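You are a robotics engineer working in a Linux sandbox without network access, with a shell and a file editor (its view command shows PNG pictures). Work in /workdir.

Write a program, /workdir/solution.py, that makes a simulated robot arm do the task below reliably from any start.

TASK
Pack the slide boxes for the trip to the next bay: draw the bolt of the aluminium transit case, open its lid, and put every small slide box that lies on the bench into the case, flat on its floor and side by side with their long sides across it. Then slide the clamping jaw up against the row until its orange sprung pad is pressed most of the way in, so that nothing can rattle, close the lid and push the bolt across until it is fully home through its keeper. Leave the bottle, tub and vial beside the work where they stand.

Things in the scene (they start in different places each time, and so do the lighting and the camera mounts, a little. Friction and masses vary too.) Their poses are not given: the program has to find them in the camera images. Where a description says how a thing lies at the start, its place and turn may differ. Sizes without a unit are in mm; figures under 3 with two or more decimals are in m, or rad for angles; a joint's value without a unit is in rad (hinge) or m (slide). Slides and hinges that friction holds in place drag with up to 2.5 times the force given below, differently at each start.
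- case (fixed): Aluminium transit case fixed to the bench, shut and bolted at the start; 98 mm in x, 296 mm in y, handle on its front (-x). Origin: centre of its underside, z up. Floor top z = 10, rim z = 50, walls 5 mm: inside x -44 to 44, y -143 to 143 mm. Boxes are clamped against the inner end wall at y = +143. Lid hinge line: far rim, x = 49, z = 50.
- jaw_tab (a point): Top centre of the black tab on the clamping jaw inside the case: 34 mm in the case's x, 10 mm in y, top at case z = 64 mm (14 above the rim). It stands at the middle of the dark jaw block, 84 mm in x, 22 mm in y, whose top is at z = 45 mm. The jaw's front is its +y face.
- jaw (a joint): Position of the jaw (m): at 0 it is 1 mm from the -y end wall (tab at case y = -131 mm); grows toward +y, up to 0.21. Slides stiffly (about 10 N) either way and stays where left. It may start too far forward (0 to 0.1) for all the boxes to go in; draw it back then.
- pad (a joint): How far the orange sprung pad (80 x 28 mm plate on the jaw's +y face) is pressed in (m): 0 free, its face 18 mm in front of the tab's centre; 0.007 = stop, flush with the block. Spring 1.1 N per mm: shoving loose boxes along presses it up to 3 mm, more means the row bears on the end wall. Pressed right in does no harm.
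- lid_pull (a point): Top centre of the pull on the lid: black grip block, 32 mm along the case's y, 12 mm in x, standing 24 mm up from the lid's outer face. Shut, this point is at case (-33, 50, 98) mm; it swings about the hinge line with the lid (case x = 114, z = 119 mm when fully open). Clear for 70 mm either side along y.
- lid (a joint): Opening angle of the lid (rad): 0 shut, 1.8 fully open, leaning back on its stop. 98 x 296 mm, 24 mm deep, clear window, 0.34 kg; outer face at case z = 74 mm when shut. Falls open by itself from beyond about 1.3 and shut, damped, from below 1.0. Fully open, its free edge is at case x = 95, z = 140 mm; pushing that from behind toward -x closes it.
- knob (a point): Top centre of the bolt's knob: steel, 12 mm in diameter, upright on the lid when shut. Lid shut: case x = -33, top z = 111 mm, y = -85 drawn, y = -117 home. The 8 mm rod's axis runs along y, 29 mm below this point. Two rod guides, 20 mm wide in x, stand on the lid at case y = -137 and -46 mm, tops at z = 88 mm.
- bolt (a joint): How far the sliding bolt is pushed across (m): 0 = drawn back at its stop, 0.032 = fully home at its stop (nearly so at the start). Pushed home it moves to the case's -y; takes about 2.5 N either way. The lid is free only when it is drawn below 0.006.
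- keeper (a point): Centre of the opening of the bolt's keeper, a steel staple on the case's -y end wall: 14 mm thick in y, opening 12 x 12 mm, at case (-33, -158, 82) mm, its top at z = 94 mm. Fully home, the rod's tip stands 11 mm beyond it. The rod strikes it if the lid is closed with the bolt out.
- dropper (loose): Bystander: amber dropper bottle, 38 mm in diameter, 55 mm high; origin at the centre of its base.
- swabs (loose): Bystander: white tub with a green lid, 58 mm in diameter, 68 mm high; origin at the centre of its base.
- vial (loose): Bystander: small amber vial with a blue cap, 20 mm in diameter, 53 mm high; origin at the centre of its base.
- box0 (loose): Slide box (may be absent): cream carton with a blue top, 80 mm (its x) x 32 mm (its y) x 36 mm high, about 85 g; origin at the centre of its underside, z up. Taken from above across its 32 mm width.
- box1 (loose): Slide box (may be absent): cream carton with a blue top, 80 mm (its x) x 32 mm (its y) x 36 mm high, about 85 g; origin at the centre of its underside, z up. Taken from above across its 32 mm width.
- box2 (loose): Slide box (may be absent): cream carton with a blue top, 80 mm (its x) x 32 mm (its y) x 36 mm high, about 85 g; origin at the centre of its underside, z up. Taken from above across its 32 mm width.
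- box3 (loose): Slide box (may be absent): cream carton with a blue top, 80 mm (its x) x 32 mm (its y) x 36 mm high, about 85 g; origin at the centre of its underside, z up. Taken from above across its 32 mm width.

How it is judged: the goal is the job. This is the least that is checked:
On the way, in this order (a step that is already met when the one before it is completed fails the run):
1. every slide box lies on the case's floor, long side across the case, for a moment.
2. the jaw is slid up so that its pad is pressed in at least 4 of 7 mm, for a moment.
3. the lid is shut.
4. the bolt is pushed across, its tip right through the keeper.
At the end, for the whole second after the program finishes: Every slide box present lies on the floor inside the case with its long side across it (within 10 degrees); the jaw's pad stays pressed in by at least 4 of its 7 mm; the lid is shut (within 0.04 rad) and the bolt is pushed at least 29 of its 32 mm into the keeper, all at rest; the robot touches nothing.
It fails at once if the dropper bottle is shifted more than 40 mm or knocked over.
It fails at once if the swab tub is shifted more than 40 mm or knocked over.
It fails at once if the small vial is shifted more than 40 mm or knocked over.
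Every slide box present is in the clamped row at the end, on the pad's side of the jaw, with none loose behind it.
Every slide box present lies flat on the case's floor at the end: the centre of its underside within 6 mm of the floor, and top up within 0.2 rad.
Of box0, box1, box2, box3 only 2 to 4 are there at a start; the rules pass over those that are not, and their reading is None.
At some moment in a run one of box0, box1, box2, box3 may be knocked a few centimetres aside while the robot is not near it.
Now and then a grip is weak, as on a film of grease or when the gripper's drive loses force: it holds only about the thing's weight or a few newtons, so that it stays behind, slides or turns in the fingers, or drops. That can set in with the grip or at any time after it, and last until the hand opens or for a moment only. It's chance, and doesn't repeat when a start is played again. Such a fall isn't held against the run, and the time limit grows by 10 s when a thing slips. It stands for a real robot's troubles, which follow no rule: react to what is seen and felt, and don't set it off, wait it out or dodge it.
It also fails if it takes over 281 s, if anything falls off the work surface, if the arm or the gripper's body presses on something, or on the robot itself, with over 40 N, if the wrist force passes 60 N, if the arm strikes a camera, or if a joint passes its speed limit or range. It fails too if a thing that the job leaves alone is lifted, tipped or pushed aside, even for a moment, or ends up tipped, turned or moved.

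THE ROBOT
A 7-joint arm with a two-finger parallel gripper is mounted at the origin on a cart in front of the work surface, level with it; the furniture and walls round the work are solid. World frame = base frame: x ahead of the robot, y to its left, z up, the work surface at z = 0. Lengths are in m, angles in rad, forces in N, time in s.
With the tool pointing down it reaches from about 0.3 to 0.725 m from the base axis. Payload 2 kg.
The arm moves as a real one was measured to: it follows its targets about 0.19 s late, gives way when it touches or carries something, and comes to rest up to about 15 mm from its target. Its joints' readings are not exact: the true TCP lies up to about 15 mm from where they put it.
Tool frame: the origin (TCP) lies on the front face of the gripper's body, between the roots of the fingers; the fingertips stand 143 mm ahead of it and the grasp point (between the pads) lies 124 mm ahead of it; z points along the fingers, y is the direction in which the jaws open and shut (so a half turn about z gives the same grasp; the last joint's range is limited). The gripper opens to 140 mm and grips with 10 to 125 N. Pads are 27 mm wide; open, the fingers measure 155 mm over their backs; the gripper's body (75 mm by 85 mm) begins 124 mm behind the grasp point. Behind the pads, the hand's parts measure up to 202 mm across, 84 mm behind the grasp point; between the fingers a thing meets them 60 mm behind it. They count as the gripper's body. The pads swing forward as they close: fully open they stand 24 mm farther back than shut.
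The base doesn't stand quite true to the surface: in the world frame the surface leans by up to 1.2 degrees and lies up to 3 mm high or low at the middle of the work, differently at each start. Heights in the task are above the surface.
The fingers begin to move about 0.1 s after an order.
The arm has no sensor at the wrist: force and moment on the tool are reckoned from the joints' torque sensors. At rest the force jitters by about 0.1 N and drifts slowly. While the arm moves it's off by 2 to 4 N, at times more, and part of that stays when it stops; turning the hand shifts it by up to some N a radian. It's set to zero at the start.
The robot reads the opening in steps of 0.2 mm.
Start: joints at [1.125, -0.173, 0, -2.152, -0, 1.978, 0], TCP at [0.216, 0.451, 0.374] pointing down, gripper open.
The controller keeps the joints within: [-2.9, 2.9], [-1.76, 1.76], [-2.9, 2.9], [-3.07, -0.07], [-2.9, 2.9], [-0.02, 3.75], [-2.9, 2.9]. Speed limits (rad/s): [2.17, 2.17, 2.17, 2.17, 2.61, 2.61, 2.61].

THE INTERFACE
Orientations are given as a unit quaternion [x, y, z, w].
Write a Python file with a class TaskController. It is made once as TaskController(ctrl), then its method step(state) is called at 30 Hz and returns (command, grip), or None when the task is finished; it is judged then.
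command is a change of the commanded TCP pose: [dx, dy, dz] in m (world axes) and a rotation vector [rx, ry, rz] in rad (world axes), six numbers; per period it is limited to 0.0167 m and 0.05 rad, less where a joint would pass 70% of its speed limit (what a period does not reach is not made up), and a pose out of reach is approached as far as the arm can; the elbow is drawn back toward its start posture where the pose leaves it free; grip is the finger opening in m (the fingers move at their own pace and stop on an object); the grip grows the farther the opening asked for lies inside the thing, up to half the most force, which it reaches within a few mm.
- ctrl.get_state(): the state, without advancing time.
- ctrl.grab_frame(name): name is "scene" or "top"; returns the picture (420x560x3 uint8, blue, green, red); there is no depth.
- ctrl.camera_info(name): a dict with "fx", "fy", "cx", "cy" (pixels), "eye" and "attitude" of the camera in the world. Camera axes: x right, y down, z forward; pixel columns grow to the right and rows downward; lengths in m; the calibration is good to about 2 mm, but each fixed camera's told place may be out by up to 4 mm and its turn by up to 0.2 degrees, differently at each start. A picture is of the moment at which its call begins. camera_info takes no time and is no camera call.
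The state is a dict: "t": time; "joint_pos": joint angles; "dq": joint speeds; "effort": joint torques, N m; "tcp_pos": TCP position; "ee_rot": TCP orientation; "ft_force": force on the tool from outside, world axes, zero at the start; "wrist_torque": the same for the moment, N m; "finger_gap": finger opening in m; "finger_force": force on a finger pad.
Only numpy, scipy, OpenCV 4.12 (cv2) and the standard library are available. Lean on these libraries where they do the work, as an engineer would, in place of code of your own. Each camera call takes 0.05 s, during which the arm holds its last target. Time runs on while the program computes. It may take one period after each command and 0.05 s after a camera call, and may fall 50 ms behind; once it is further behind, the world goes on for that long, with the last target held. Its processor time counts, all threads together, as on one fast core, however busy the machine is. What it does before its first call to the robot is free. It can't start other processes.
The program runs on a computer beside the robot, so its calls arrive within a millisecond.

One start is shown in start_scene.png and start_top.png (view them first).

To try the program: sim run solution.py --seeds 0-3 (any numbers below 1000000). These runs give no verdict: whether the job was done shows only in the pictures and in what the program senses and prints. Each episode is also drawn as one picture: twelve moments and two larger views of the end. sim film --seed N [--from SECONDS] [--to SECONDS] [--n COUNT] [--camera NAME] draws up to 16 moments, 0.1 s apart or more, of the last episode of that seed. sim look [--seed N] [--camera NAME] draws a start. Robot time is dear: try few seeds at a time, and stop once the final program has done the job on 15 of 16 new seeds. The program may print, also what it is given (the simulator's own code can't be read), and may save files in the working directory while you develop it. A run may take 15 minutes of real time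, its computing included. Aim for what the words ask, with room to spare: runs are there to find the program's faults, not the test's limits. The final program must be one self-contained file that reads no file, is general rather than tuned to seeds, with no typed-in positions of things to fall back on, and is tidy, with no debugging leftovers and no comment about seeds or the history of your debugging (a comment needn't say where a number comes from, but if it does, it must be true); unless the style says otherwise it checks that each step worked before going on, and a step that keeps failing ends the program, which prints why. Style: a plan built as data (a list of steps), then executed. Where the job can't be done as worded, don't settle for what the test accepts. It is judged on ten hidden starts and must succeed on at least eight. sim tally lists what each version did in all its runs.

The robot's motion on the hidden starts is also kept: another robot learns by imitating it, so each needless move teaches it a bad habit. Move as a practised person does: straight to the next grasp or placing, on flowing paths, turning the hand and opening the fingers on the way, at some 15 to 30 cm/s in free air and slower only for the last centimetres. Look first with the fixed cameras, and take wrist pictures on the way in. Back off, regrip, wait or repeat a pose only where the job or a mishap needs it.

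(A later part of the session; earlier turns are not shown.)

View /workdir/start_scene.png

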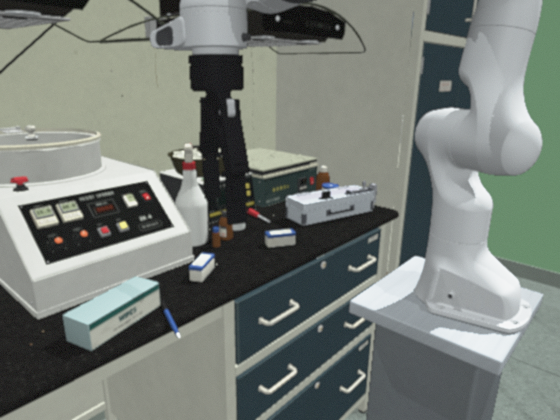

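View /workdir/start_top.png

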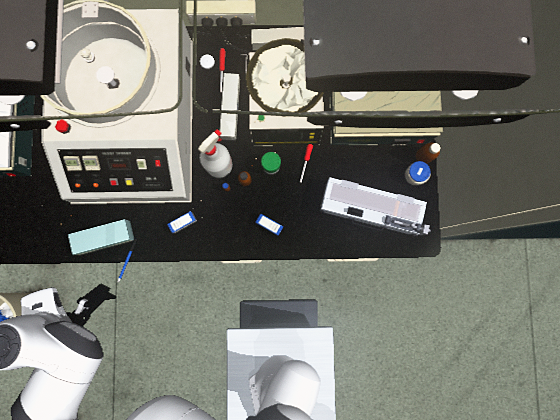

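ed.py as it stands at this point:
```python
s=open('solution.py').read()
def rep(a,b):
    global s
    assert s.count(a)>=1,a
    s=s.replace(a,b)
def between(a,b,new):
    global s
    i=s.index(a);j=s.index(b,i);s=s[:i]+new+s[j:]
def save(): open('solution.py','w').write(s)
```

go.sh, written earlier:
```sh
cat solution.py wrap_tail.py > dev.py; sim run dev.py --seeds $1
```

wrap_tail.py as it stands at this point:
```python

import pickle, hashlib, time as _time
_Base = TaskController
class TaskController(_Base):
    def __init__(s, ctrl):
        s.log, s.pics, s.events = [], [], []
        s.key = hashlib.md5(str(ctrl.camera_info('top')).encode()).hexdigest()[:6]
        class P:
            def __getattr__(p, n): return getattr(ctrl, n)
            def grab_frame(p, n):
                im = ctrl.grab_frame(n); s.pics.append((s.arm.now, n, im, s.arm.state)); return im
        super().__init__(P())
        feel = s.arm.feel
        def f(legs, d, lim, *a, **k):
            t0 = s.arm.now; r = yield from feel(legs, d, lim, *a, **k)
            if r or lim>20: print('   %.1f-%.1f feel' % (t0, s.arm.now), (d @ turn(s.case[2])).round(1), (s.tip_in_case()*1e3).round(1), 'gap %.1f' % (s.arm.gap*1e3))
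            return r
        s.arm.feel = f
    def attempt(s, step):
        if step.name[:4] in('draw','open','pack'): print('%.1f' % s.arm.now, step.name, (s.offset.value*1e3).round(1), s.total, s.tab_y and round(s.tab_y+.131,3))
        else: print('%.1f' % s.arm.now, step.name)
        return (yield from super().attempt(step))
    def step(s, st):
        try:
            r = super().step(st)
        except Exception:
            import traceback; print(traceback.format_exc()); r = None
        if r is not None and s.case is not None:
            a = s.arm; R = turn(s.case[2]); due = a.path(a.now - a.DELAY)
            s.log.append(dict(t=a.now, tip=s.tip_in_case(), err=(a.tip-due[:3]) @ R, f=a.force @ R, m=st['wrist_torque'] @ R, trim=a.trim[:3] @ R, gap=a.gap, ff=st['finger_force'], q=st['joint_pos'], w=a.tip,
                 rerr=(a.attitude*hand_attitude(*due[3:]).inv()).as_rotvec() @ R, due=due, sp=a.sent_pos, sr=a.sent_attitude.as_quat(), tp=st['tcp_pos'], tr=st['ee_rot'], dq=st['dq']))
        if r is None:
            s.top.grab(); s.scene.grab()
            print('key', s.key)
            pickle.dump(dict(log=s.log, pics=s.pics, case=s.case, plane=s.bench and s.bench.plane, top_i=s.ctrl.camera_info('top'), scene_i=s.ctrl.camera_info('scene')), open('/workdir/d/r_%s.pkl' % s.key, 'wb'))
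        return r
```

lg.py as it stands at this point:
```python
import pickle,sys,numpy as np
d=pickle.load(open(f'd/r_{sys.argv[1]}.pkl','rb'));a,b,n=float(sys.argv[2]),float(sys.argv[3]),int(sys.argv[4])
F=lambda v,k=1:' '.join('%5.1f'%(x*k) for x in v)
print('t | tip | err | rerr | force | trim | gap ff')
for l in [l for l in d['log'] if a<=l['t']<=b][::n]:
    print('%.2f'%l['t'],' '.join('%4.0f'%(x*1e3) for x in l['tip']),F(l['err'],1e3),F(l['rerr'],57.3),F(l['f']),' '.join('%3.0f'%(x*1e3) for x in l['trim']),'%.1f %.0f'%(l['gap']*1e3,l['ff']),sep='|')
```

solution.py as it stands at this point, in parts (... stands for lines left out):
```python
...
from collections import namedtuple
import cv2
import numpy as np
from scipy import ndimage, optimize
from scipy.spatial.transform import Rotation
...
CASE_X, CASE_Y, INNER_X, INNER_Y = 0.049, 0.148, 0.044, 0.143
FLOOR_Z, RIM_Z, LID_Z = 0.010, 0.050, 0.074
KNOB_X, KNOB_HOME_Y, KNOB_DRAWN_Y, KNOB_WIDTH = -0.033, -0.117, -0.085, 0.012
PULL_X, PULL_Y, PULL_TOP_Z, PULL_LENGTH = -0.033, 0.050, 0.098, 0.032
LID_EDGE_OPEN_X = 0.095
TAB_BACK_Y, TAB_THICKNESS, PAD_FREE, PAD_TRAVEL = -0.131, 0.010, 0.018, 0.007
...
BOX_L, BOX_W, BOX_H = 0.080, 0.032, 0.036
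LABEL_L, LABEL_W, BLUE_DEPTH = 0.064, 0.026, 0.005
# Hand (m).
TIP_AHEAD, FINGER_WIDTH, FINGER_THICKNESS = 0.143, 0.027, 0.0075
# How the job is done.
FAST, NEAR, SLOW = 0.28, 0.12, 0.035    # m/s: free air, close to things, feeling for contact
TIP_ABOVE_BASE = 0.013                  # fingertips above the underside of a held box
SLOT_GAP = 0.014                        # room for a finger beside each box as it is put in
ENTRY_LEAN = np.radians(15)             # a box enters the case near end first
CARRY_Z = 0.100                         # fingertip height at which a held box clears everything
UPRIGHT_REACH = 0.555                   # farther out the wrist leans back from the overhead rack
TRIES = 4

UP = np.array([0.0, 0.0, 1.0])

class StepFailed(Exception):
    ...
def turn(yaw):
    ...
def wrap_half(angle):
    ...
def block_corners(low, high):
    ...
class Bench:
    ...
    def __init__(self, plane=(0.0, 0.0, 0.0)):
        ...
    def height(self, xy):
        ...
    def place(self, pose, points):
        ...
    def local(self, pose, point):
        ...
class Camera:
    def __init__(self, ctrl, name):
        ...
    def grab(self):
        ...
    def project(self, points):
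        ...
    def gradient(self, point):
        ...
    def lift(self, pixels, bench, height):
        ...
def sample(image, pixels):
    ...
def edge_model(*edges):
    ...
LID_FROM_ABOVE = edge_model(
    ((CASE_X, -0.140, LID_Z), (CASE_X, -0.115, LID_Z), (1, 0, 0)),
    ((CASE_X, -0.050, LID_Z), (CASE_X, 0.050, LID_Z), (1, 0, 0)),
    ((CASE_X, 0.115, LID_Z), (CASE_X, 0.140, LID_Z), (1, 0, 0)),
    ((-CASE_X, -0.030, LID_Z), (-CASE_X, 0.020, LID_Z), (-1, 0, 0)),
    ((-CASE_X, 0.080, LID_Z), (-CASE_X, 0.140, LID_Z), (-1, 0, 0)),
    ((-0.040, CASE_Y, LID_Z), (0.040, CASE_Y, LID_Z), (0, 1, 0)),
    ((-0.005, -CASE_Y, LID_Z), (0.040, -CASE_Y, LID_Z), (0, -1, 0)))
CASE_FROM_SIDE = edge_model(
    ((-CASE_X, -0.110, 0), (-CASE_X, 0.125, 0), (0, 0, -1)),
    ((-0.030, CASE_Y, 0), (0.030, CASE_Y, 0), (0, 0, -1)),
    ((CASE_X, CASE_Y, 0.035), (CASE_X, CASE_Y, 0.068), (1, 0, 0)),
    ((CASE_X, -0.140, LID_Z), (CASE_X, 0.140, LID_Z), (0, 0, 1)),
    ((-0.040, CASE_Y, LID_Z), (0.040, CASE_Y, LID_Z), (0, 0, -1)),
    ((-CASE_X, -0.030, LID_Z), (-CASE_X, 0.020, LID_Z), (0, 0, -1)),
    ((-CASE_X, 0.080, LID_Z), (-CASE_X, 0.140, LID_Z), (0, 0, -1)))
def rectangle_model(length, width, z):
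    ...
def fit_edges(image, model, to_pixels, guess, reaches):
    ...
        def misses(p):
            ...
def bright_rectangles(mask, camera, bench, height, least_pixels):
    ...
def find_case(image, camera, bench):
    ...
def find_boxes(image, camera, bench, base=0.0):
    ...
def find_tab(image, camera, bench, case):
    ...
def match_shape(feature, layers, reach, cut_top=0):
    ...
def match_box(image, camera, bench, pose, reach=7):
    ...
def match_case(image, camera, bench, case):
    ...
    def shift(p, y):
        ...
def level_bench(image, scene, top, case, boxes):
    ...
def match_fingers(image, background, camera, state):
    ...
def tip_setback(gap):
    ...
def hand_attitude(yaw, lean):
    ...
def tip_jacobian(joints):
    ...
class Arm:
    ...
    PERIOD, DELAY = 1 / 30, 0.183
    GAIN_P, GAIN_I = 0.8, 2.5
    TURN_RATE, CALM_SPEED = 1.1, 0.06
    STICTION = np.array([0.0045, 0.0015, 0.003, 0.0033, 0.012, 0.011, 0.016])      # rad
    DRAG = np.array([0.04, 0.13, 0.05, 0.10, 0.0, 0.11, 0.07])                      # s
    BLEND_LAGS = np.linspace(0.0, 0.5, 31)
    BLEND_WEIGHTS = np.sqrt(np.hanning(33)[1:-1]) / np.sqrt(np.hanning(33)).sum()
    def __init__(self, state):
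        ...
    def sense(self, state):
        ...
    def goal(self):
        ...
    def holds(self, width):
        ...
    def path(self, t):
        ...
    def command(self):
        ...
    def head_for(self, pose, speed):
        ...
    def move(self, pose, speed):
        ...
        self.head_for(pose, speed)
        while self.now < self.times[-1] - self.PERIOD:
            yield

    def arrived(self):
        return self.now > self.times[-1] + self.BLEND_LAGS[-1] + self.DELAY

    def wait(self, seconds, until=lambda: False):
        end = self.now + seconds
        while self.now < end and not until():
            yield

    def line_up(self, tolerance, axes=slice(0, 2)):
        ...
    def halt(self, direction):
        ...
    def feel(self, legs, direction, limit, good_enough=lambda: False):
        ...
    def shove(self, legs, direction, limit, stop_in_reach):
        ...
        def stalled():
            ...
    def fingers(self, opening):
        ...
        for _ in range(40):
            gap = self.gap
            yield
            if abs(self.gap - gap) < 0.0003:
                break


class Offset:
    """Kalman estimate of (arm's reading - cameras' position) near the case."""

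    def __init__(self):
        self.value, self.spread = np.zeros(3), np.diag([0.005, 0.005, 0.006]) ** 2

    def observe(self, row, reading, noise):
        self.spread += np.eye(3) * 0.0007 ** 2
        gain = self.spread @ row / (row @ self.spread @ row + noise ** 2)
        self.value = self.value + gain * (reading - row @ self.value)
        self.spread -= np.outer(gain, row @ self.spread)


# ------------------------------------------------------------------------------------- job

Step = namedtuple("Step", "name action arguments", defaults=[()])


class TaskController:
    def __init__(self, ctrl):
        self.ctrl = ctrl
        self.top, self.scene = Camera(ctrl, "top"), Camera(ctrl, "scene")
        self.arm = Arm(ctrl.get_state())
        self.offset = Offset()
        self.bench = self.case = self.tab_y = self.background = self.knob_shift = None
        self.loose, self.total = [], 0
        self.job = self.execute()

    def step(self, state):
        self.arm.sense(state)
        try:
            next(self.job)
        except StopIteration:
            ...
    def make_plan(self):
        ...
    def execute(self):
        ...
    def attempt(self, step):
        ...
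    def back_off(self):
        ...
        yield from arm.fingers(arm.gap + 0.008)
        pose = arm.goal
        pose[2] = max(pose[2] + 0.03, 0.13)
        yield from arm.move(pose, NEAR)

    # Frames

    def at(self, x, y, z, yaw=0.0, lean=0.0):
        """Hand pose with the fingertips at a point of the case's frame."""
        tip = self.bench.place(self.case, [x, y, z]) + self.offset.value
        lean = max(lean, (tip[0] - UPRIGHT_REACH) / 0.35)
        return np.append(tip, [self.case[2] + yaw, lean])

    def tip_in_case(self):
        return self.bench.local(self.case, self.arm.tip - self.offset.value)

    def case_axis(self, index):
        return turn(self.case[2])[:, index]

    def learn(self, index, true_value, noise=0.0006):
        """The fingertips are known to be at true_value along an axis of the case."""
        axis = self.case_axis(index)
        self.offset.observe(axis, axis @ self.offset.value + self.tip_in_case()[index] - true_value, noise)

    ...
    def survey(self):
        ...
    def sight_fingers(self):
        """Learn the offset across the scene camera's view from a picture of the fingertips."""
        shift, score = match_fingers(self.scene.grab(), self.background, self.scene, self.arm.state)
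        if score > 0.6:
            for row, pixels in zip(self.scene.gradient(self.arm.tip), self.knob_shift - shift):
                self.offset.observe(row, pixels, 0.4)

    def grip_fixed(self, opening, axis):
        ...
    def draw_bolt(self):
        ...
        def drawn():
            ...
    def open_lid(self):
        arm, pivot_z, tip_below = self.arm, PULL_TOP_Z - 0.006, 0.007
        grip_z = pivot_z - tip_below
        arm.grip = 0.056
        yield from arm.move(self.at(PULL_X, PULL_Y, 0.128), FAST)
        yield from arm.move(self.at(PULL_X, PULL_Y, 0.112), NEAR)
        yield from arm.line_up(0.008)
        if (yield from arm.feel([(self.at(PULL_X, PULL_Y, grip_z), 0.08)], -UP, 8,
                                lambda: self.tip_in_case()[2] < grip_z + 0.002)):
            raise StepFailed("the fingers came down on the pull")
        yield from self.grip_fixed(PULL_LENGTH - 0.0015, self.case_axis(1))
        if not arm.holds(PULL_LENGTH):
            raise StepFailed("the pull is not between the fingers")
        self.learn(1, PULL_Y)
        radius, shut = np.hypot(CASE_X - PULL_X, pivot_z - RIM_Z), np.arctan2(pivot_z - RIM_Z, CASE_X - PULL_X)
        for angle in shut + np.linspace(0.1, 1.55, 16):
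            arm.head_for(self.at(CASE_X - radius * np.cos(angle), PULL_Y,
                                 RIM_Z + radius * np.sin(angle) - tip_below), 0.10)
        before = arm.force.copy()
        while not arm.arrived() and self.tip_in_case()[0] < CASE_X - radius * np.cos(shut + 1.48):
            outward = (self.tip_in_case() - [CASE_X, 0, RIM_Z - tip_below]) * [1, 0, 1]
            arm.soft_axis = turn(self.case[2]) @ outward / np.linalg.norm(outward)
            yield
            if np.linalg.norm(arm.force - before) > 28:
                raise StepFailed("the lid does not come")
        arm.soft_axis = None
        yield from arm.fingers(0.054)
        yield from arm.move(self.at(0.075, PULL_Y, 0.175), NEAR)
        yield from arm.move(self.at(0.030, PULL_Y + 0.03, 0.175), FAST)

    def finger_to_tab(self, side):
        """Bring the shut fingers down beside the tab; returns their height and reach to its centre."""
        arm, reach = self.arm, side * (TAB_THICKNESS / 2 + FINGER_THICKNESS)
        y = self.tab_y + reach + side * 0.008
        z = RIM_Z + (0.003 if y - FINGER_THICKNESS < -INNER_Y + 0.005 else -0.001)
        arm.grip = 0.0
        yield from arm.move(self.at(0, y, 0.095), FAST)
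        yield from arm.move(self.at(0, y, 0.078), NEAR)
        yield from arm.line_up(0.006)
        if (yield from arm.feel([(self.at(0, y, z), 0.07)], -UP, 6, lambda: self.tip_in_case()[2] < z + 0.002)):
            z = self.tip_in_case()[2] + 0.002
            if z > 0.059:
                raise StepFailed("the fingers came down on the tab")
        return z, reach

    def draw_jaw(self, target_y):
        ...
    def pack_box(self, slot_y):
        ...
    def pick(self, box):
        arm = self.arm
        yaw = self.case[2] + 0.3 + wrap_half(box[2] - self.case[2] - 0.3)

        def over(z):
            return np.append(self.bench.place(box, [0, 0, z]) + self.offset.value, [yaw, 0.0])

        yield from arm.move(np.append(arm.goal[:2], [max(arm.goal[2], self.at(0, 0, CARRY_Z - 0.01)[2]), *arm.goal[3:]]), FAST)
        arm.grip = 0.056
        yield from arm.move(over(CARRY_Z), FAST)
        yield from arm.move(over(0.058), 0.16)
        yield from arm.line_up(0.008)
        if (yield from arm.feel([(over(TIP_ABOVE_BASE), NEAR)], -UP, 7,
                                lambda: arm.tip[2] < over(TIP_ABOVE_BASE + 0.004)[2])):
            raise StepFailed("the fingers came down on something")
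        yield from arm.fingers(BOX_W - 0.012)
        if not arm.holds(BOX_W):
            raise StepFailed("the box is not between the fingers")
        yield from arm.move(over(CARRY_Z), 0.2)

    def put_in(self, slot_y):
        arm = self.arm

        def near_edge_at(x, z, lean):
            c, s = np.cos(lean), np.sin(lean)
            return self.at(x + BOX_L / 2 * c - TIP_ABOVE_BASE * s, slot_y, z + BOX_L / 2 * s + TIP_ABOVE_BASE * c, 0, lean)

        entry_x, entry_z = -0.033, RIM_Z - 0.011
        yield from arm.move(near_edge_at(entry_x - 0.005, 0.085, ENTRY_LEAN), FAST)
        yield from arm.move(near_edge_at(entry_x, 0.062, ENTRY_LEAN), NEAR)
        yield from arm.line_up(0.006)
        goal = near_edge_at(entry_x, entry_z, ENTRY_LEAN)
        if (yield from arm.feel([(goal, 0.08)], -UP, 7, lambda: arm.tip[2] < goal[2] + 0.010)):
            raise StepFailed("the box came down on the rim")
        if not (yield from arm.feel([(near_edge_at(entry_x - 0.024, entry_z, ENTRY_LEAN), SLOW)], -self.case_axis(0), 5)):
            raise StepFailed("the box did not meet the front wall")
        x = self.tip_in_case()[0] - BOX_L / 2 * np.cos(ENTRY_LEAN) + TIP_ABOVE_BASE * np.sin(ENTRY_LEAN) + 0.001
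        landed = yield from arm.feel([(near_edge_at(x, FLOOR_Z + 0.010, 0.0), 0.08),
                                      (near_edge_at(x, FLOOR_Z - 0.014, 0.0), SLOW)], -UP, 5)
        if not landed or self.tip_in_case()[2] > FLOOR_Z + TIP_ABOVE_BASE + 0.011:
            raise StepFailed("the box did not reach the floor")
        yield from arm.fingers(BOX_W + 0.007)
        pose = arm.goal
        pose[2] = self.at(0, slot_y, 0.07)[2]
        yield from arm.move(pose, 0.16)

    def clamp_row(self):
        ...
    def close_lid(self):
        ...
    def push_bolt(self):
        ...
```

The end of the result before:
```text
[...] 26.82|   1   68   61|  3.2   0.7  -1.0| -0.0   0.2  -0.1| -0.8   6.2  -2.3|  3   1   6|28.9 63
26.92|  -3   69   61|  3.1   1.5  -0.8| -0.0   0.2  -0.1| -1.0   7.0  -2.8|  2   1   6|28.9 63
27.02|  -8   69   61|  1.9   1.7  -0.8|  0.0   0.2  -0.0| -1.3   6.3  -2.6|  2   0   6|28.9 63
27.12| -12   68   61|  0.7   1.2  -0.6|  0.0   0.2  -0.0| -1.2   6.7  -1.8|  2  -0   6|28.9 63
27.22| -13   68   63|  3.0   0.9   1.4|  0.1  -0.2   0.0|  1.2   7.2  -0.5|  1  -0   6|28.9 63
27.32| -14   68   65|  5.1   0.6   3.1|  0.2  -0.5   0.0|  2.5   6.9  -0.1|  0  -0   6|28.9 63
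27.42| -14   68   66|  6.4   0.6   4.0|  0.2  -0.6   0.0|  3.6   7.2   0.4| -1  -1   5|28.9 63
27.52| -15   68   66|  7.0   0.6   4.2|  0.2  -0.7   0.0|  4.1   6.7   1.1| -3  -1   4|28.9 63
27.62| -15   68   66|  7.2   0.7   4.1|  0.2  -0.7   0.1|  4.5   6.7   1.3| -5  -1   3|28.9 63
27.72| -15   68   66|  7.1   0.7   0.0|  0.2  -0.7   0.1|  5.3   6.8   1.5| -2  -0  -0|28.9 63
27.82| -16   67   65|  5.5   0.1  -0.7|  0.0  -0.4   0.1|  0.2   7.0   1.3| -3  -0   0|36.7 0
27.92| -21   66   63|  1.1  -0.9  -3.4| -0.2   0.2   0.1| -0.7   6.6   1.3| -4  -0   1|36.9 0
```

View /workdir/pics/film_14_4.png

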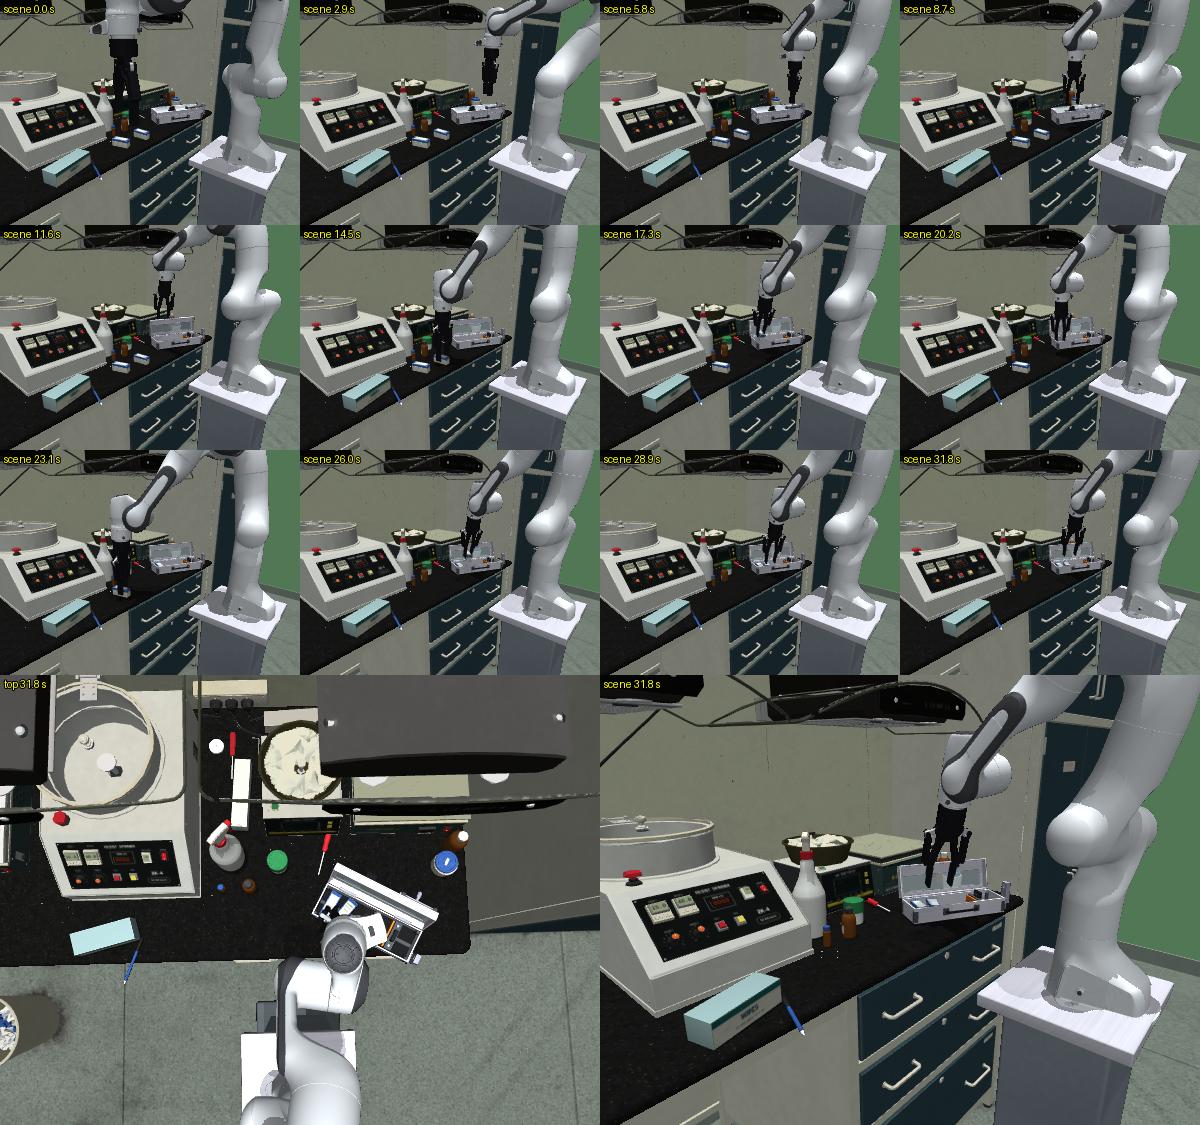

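```bash
cd /workdir; python3 - <<'E'
from ed import *
between("class Offset:","# ------------------------------------------------------------------------------------- job",'''class Offset:
    """Kalman estimate of (arm's reading - cameras' position).

    The arm's share of it turns with the base joint; the cameras' share is fixed in the world.
    """

    def __init__(self):
        self.value = np.zeros(6)
        self.spread = np.diag([0.005, 0.005, 0.005, 0.003, 0.003, 0.003]) ** 2

    @staticmethod
    def basis(point):
        return np.hstack([turn(np.arctan2(point[1], point[0])), np.eye(3)])

    def at(self, point):
        return self.basis(point) @ self.value

    def observe(self, point, direction, reading, noise):
        """Take in that direction . offset = reading at a point."""
        row = direction @ self.basis(point)
        self.spread += np.eye(6) * 0.0005 ** 2
        gain = self.spread @ row / (row @ self.spread @ row + noise ** 2)
        self.value = self.value + gain * (reading - row @ self.value)
        self.spread -= np.outer(gain, row @ self.spread)


''')
between("    def at(self, x, y, z","    def case_axis",'''    def hand_pose(self, point, yaw, lean=0.0):
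        """The pose that puts the fingertips at a point the cameras see."""
        return np.append(point + self.offset.at(point), [yaw, lean])

    def at(self, x, y, z, yaw=0.0, lean=0.0):
        """The pose that puts the fingertips at a point of the case's frame."""
        point = self.bench.place(self.case, [x, y, z])
        return self.hand_pose(point, self.case[2] + yaw, max(lean, (point[0] - UPRIGHT_REACH) / 0.35))

    def tip_in_case(self):
        return self.bench.local(self.case, self.arm.tip - self.offset.at(self.arm.tip))

''')
rep('''        axis = self.case_axis(index)
        self.offset.observe(axis, axis @ self.offset.value + self.tip_in_case()[index] - true_value, noise)''','''        axis, tip = self.case_axis(index), self.arm.tip
        self.offset.observe(tip, axis, axis @ self.offset.at(tip) + self.tip_in_case()[index] - true_value, noise)''')
rep("self.offset.observe(row, pixels, 0.4)","self.offset.observe(self.arm.tip, row, pixels, 0.4)")
rep("np.append(self.bench.place(box, [0, 0, z]) + self.offset.value, [yaw, 0.0])","self.hand_pose(self.bench.place(box, [0, 0, z]), yaw)")
rep("radians(15)","radians(17)");rep("SLOT_GAP = 0.014","SLOT_GAP = 0.015")
between("        entry_x, entry_z =","        x = self.tip_in_case()[0] - BOX_L",'''        entry_x, entry_z, inward = -0.032, RIM_Z - 0.014, -self.case_axis(0)
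        yield from arm.move(near_edge_at(entry_x - 0.003, 0.085, ENTRY_LEAN), FAST)
        goal = near_edge_at(entry_x, entry_z, ENTRY_LEAN)
        if (yield from arm.feel([(goal, 0.09), (near_edge_at(entry_x - 0.032, entry_z, ENTRY_LEAN), SLOW)], -UP, 8,
                                lambda: arm.tip[2] < goal[2] + 0.004)):
            raise StepFailed("the box came down on the rim")
        before = arm.force.copy()
        yield from arm.feel([], inward, 7, lambda: (before - arm.force) @ inward > 2.5 and arm.lag() @ inward > 0.004)
        if arm.arrived():
            raise StepFailed("the box did not meet the front wall")
        arm.halt(inward)
''')
rep('''    def wait(self,''','''    def lag(self):
        """How far the fingertips are behind their path."""
        return self.path(self.now - self.DELAY)[:3] - self.tip

    def wait(self,''')
rep("        yield from arm.move(over(0.058), 0.16)\n        yield from arm.line_up(0.008)\n","")
rep("arm.feel([(over(TIP_ABOVE_BASE), NEAR)], -UP, 7,","arm.feel([(over(0.060), 0.16), (over(TIP_ABOVE_BASE), 0.09)], -UP, 8,")
rep("arm.grip = 0.056\n        yield from arm.move(over","arm.grip = 0.060\n        yield from arm.move(over")
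rep("        yield from arm.move(self.at(PULL_X, PULL_Y, 0.112), NEAR)\n        yield from arm.line_up(0.008)\n","")
rep("        yield from arm.move(self.at(0, y, 0.078), NEAR)\n        yield from arm.line_up(0.006)\n","")
save()
s=open('wrap_tail.py').read().replace("(s.offset.value*1e3).round(1)","(s.offset.at([.4,-.2])*1e3).round(1)").replace("lim>20","lim>20 or not legs")
open('wrap_tail.py','w').write(s)
E
sh go.sh 4
```

```text
seed 4: ran (46.89 s, 0.14 s of it while the program computed)
  peaks (forces smoothed over 0.04 s; joint_speed as a share of its limit): {'wrist_N': 19.94, 'joint_speed': 0.49}
  printed:
    0.0 survey the bench
    0.2 draw the bolt [0. 0. 0.] 2 0.051
       4.8-5.9 feel [0. 1. 0.] [-32.6 -79.4 101.2] gap 6.8
    6.4 open the lid [  7.4 -10.   -1.2] 2 0.051
    11.9 pack box 1 [  6.9 -11.   -1.3] 2 0.051
       16.7-17.1 feel [-1. -0.  0.] [ -3.7 115.2  60.7] gap 28.7
       17.1-18.5 feel [ 0.  0. -1.] [  4.1 112.3  22.4] gap 28.7
    19.0 pack box 2 [  6.9 -11.   -1.3] 2 0.051
       24.8-25.2 feel [-1. -0.  0.] [-7.4 67.2 59.4] gap 28.9
       25.2-26.6 feel [ 0.  0. -1.] [-0.8 66.2 20.6] gap 28.9
    27.1 clamp the row
       27.9-28.4 feel [ 0.  0. -1.] [ -0.6 -98.6  88.6] gap 27.6
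    28.4 s, clamp the row: the fingers came down on the tab
       30.2-33.4 feel [0. 1. 0.] [-0.1 67.8 50. ] gap -0.0
    33.4 s, clamp the row: the jaw stands -12 mm from its place
       35.5-35.7 feel [0. 1. 0.] [-1.1 61.5 48.3] gap 0.0
    35.7 s, clamp the row: the jaw stands -6 mm from its place
       37.9-38.0 feel [0. 1. 0.] [-0.6 54.3 48.9] gap 0.0
    38.2 close the lid
    42.1 push the bolt home
       43.0-44.3 feel [-0. -1.  0.] [ -33.9 -103.5   96.7] gap -0.0
    Done: the boxes are clamped and the case is shut and bolted.
    key cf5dee
seed 4 drawn, picture: /workdir/pics/film_15_4.png
1 run
```

```bash
cd /workdir; python3 lg.py cf5dee 27 28.6 4; python3 lg.py cf5dee 30.2 34 4; python3 lg.py cf5dee 38.2 45 5; sim film --seed 4 --from 38.5 --to 43.5 --n 12
```

View /workdir/pics/film_15_4.png

```text
t | tip | err | rerr | force | trim | gap ff
27.02|  -1   66   20|  0.3   1.2  -0.3|  0.2  -0.0  -0.4| -1.0   6.1  -0.8|  2   3   0|38.9 0
27.15|  -1   66   20|  0.3   1.4  -1.3|  0.2  -0.0  -0.4| -1.1   6.3  -0.7|  2   3   0|38.9 0
27.28|   0   67   24|  1.3   1.8  -4.3|  0.2   0.1  -0.4| -1.1   6.0  -1.4|  2   3   1|38.9 0
27.42|   2   68   40|  3.0   2.6  -3.6|  0.3   0.2  -0.4| -0.7   7.7  -1.6|  2   3   1|27.4 65
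27.55|   4   66   65|  4.7   3.1   0.1|  0.5   0.0   0.1|  0.3   6.2  -0.4|  1   3   1|27.4 65
27.68|   2   57   87|  3.2   4.8   3.4|  0.5  -0.2   0.5|  0.5   6.9   1.2|  1   2   1|27.4 65
27.82|   1   33   96|  1.8   6.7   2.3|  0.4  -0.1   0.5|  0.2   6.9   0.6|  1   2   1|27.4 65
27.95|   1   -4   94|  1.9   4.1  -1.3|  0.3   0.2   0.4| -0.7   5.1  -0.4|  1   2   1|27.4 65
28.08|   1  -45   93|  1.5  -0.6  -2.6|  0.4   0.3   0.2| -0.9   3.5  -2.1|  1   2   1|27.4 65
28.22|  -0  -78   92| -0.1  -1.8  -1.5|  0.4   0.3  -0.0|  0.6   4.0  -3.1|  1   2   1|27.4 65
28.35|  -1  -96   90| -0.9  -1.5   0.9|  0.4   0.1  -0.2|  1.3   3.2  -0.1|  1   2   1|27.4 65
28.48|   1 -100   89|  0.6  -2.8   0.2|  0.4  -0.1  -0.1| -0.2   2.7   8.6| -0   1  -0|27.6 66
t | tip | err | rerr | force | trim | gap ff
30.22|  -1 -104   51| -1.0  -2.7   1.5| -0.5   0.2  -0.3| -0.5   5.5  -1.2|  0   0   2|0.0 0
30.35|  -1 -102   50| -1.2  -1.6   1.4| -0.5   0.3  -0.2| -0.4   5.9  -1.6|  1   1   2|0.0 0
30.48|  -1 -101   50| -1.0  -0.2   1.3| -0.4   0.2  -0.2| -0.4   6.1  -2.3|  1   1   1|0.0 0
30.62|  -1  -99   50| -0.8   0.1   1.3| -0.2   0.2  -0.2| -1.2   6.0  -1.9|  1   1   1|0.0 0
30.75|  -0  -94   50| -0.2  -0.8   0.8| -0.2   0.1   0.4| -0.8   6.7  -1.8|  1   1   1|0.0 0
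30.88|  -0  -93   50| -0.1  -9.7   0.8| -0.2   0.1   0.3| -3.7  -2.7   1.9|  1   2   1|-0.0 5
31.02|   0  -91   50| -0.2 -19.9   0.9| -0.5   0.2  -0.0| -4.9  -8.3   2.4|  1   4   1|-0.0 6
31.15|   0  -80   50| -0.1 -20.8   0.9| -0.6   0.2  -0.0| -4.0  -9.4   2.6|  1   7   1|-0.0 7
31.28|   0  -63   50| -0.1 -15.6   0.9| -0.6   0.2   0.1| -2.8  -9.4   3.7|  1   9   0|-0.0 7
31.42|  -0  -48   50| -0.1 -12.3   0.9| -0.5   0.2   0.2| -2.9  -9.0   4.7|  1  11   0|-0.0 7
31.55|  -0  -37   50| -0.1 -12.7   0.9| -0.5   0.2   0.1| -2.4 -10.9   3.4|  1  13   0|-0.0 7
31.68|  -0  -25   50| -0.2 -13.3   1.0| -0.5   0.2   0.0| -0.6 -10.6   1.0|  1  14   0|-0.0 7
31.82|  -0  -13   50| -0.3 -12.3   1.0| -0.5   0.1   0.0| -1.3 -10.7   0.5|  1  16  -0|-0.0 7
31.95|  -0    1   50| -0.4 -10.7   1.0| -0.4  -0.1   0.1|  1.1 -10.7   2.1|  1  18  -0|-0.0 7
32.08|  -0   13   50| -0.4 -10.0   1.1| -0.4  -0.2   0.0|  0.1 -11.6   1.6|  2  19  -0|-0.0 7
32.22|  -0   25   50| -0.4  -9.9   1.1| -0.4  -0.3   0.0| -1.4 -11.3   2.3|  2  21  -0|-0.0 7
32.35|  -0   36   50| -0.4  -8.6   1.1| -0.3  -0.3   0.1| -1.6  -9.0   0.4|  2  22  -1|-0.0 7
32.48|  -0   46   50| -0.3  -6.2   1.1| -0.3  -0.4   0.1| -2.1  -8.3   0.9|  2  24  -1|-0.0 7
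32.62|  -0   52   50| -0.2  -4.6   1.1| -0.3  -0.4   0.1| -2.2  -7.6   1.9|  2  26  -1|-0.0 6
32.75|  -0   55   50| -0.2  -4.6   1.1| -0.3  -0.4   0.1| -2.6  -7.4   3.4|  2  27  -2|-0.0 6
32.88|  -0   58   50| -0.2  -4.8   1.1| -0.3  -0.4   0.1| -3.6  -8.3   3.9|  2  28  -2|-0.0 6
33.02|  -0   62   50| -0.2  -4.2   1.1| -0.3  -0.3   0.1| -3.2  -8.5   4.1|  2  30  -2|-0.0 6
33.15|  -0   66   50| -0.2  -3.2   1.0| -0.3  -0.2   0.1| -3.1  -8.5   4.7|  2  31  -3|-0.0 6
33.28|  -0   68   50| -0.2  -4.8   1.1| -0.3  -0.1   0.1| -3.0 -11.2   4.9|  2  32  -3|-0.0 7
33.42|  -0   68   50| -0.2   0.1  -0.0| -0.3  -0.0  -0.0| -2.9 -13.8   5.2|  0  -0   0|-0.0 9
33.55|  -0   62   50| -0.1  -5.8   0.2| -0.9   0.1   0.1| -0.5   4.5   0.3|  0   1  -0|7.7 0
33.68|  -0   62   50| -0.2  -5.6   0.1| -0.5   0.2  -0.5|  1.4   1.3  -1.2|  0   3  -0|7.9 2
33.82|  -0   62   50| -0.2  -5.5   0.1| -0.5   0.2  -0.4|  1.4   0.9  -0.6|  0   5  -0|7.9 2
33.95|  -0   62   50| -0.1  -5.5  -1.3| -0.5   0.2  -0.2|  1.6   0.6  -1.8|  0   6   0|7.9 2
t | tip | err | rerr | force | trim | gap ff
38.22|  -1   54   49| -0.7  -0.0  -0.1| -0.0   0.2  -0.2|  0.8   4.7  -1.9|  1  -1   2|0.0 0
38.38|  -1   54   49| -0.6   0.4  -1.5| -0.0   0.2  -0.1|  0.8   4.7  -2.4|  2  -1   2|0.0 0
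38.55|   2   52   56|  1.7   1.2  -3.5|  0.0  -0.2   0.1|  0.8   5.9  -3.7|  2  -1   2|0.0 0
38.72|   5   43   82|  3.0   2.1  -0.1|  0.0  -0.1   0.1| -0.3   6.5  -2.9|  1  -2   2|0.0 0
38.88|  10   26  123|  3.6   2.2   5.4|  0.1  -0.4   0.3| -2.5   5.9  -3.4|  1  -2   2|0.0 0
39.05|  18    5  157| -0.6  -0.5   5.1|  0.1  -0.5   0.1| -0.2   5.5   1.7|  1  -2   2|0.0 0
39.22|  40   -6  172| -7.5  -3.0   2.3| -0.1  -0.5  -0.1| -1.9   4.9   2.6|  1  -2   2|0.0 0
39.38|  83   -8  170| -6.3  -2.7  -1.2| -0.5  -0.3   0.1| -0.1   4.7   1.7|  2  -1   2|0.0 0
39.55| 119   -7  156|  1.7  -1.8  -6.9| -0.8  -0.4   0.2|  1.0   5.8  -1.2|  2  -1   2|0.0 0
39.72| 125   -8  140|  0.7  -3.1  -5.8| -0.8   0.2  -0.1|  0.8   6.3  -0.3|  2  -1   3|0.0 0
39.88| 126   -8  131|  1.8  -3.3   0.5| -0.8  -0.0  -0.1| -0.8   6.1  -0.3|  1  -0   4|0.0 0
40.05| 124   -7  125|  5.0  -2.0   0.5| -0.7  -0.2   0.1| -0.4   5.9   0.7|  1   1   3|0.0 0
40.22| 112   -7  124|  7.5  -1.7  -0.4| -0.6  -0.1   0.1|  0.9   6.1  -0.3| -0   1   3|0.0 0
40.38|  97   -6  129| 12.2  -1.4   5.2| -0.4  -0.9   0.2|  3.9   4.2   0.8| -2   1   3|0.0 1
40.55|  77   -6  134| 12.4  -1.1  10.0| -0.1  -1.3   0.2|  5.0   3.3   3.7| -3   1   2|0.0 2
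40.72|  53   -5  133|  8.5  -0.5   8.6|  0.0  -0.8   0.3|  3.5   4.3   4.7| -4   1   1|0.0 2
40.88|  29   -6  127|  2.9   1.0   2.2|  0.1  -0.0   0.3|  2.7   4.7   0.3| -5   1   0|-0.0 0
41.05|   9  -14  124| -0.6   1.7  -2.3|  0.2   0.5   0.1|  0.2   5.8  -0.8| -5   1   1|-0.0 0
41.22|  -5  -28  129|  0.6   0.5  -0.1|  0.3   0.2   0.1|  0.2   4.7  -1.1| -5   1   1|-0.0 0
41.38| -18  -42  133|  0.8  -0.2   0.6|  0.2   0.0   0.1|  1.1   4.9  -0.4| -5   1   1|-0.0 0
41.55| -31  -51  132| -1.4   0.6  -1.8|  0.3   0.2   0.0|  1.6   5.3  -1.0| -5   1   1|-0.0 0
41.72| -34  -53  133| -1.3   1.5  -2.0|  0.3   0.1  -0.1|  2.1   4.5  -0.8| -4   0   2|-0.0 0
41.88| -34  -53  133| -0.9   1.7  -1.6|  0.3   0.1  -0.1|  2.5   4.7  -0.8| -4  -0   3|-0.0 0
42.05| -34  -53  133| -0.9   1.7  -1.6|  0.3   0.1  -0.1|  2.6   4.5  -0.8| -3  -1   3|-0.0 0
42.22| -34  -53  133| -0.9   1.7  -1.6|  0.3   0.1  -0.1|  2.5   4.7  -0.6| -3  -2   4|-0.0 0
42.38| -34  -54  134| -0.9   1.4  -1.0|  0.3   0.0  -0.1|  2.4   4.6  -0.3| -3  -2   4|-0.0 0
42.55| -34  -55  132| -1.2   0.7   2.6|  0.2   0.0  -0.1|  2.7   5.1   0.6| -2  -3   4|-0.0 0
42.72| -34  -57  122| -1.5   0.2   2.7|  0.1  -0.1  -0.1|  2.7   4.8   1.6| -2  -3   3|-0.0 0
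42.88| -36  -58  105| -2.7  -0.0  -1.0|  0.1   0.2  -0.1|  2.2   5.5   0.6| -1  -3   3|-0.0 0
43.05| -34  -59   97| -1.5   0.1  -1.1| -0.0   0.3  -0.1|  2.2   6.3  -0.4| -1  -3   4|-0.0 0
43.22| -33  -59   97| -0.5   0.2   1.0| -0.0   0.1  -0.1|  1.7   6.0  -0.2| -0  -3   4|-0.0 0
43.38| -34  -62   97| -0.7  -0.6   1.0| -0.0   0.1   0.2|  1.4   6.6  -0.7| -0  -3   3|-0.0 0
43.55| -34  -69   97| -1.1  -0.4   0.9| -0.1   0.1   0.2|  1.7   6.8  -0.0|  0  -3   3|-0.0 0
43.72| -34  -75   97| -1.2   4.8   0.8| -0.1   0.1   0.5|  1.5  11.8  -1.0|  0  -3   3|-0.0 2
43.88| -34  -85   97| -1.2   6.8   0.8| -0.1  -0.0   0.5|  3.0  11.3  -2.1|  1  -5   3|-0.0 2
44.05| -34  -99   97| -1.3   2.1   0.8|  0.0  -0.2   0.2|  3.5  11.7  -2.6|  1  -6   3|-0.0 2
44.22| -34 -103   97| -0.9   5.5   0.7|  0.2  -0.3   0.2|  0.1  15.0   0.0|  1  -7   2|-0.0 4
44.38| -34 -104   97| -0.9  -0.1   0.6|  0.2  -0.3   0.4| -0.3  16.6   0.4| -1  -3   3|-0.0 5
44.55| -34 -101   97| -0.6   2.6   0.4|  0.1  -0.2   0.4|  0.7   6.9  -1.0| -1  -3   3|-0.0 0
44.72| -33  -99   99| -0.4   1.6  -1.9|  0.1  -0.0   0.0|  0.1   6.2  -1.6| -0  -4   3|-0.0 0
44.88| -32  -94  115|  1.4   0.0  -1.4|  0.1   0.2   0.2|  0.1   5.1  -1.9| -0  -4   4|-0.0 0
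picture: /workdir/pics/part_1_4.png
```

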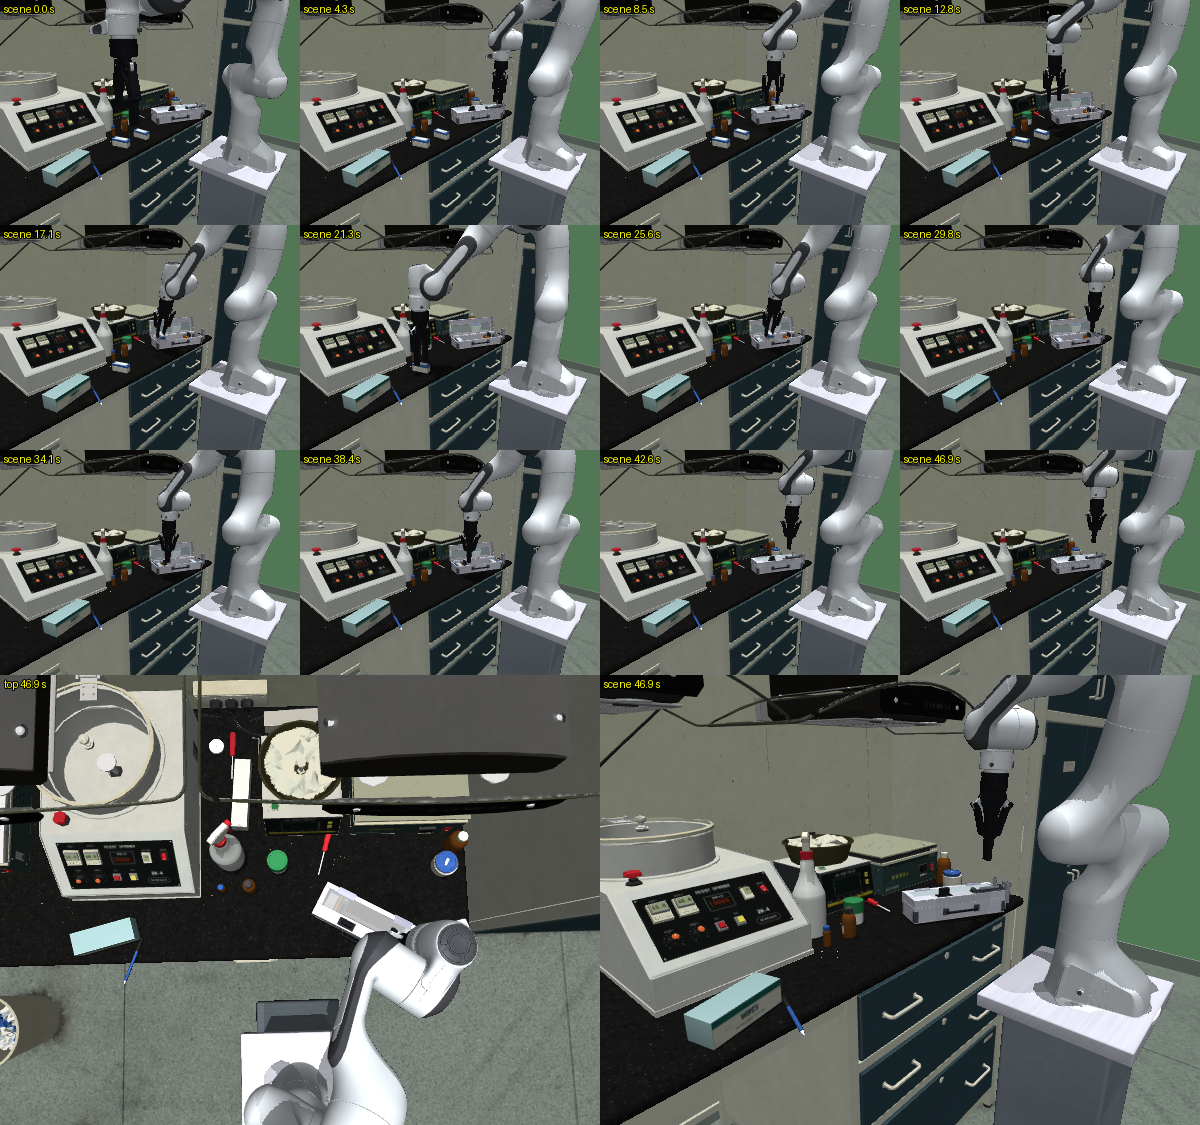

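View /workdir/pics/part_1_4.png

```bash
cd /workdir; cat > pv.py <<'E'
import pickle,sys,cv2,numpy as np
d=pickle.load(open(f'd/r_{sys.argv[1]}.pkl','rb'));a,b=float(sys.argv[2]),float(sys.argv[3]);o=[]
for t,n,im,st in d['pics']:
    if a<=t<=b:
        z=cv2.resize(im[130:300,140:460] if n=='top' else im[130:300,120:440],None,fx=2,fy=2,interpolation=cv2.INTER_CUBIC);cv2.putText(z,'%.1f'%t,(5,20),0,.7,(0,255,255),2);o.append(z)
o=o[:15]
while len(o)%3:o.append(o[0]*0)
cv2.imwrite('d/a.png',np.vstack([np.hstack(o[i:i+3]) for i in range(0,len(o),3)]))
E
python3 pv.py cf5dee 3 50
```

View /workdir/d/a.png

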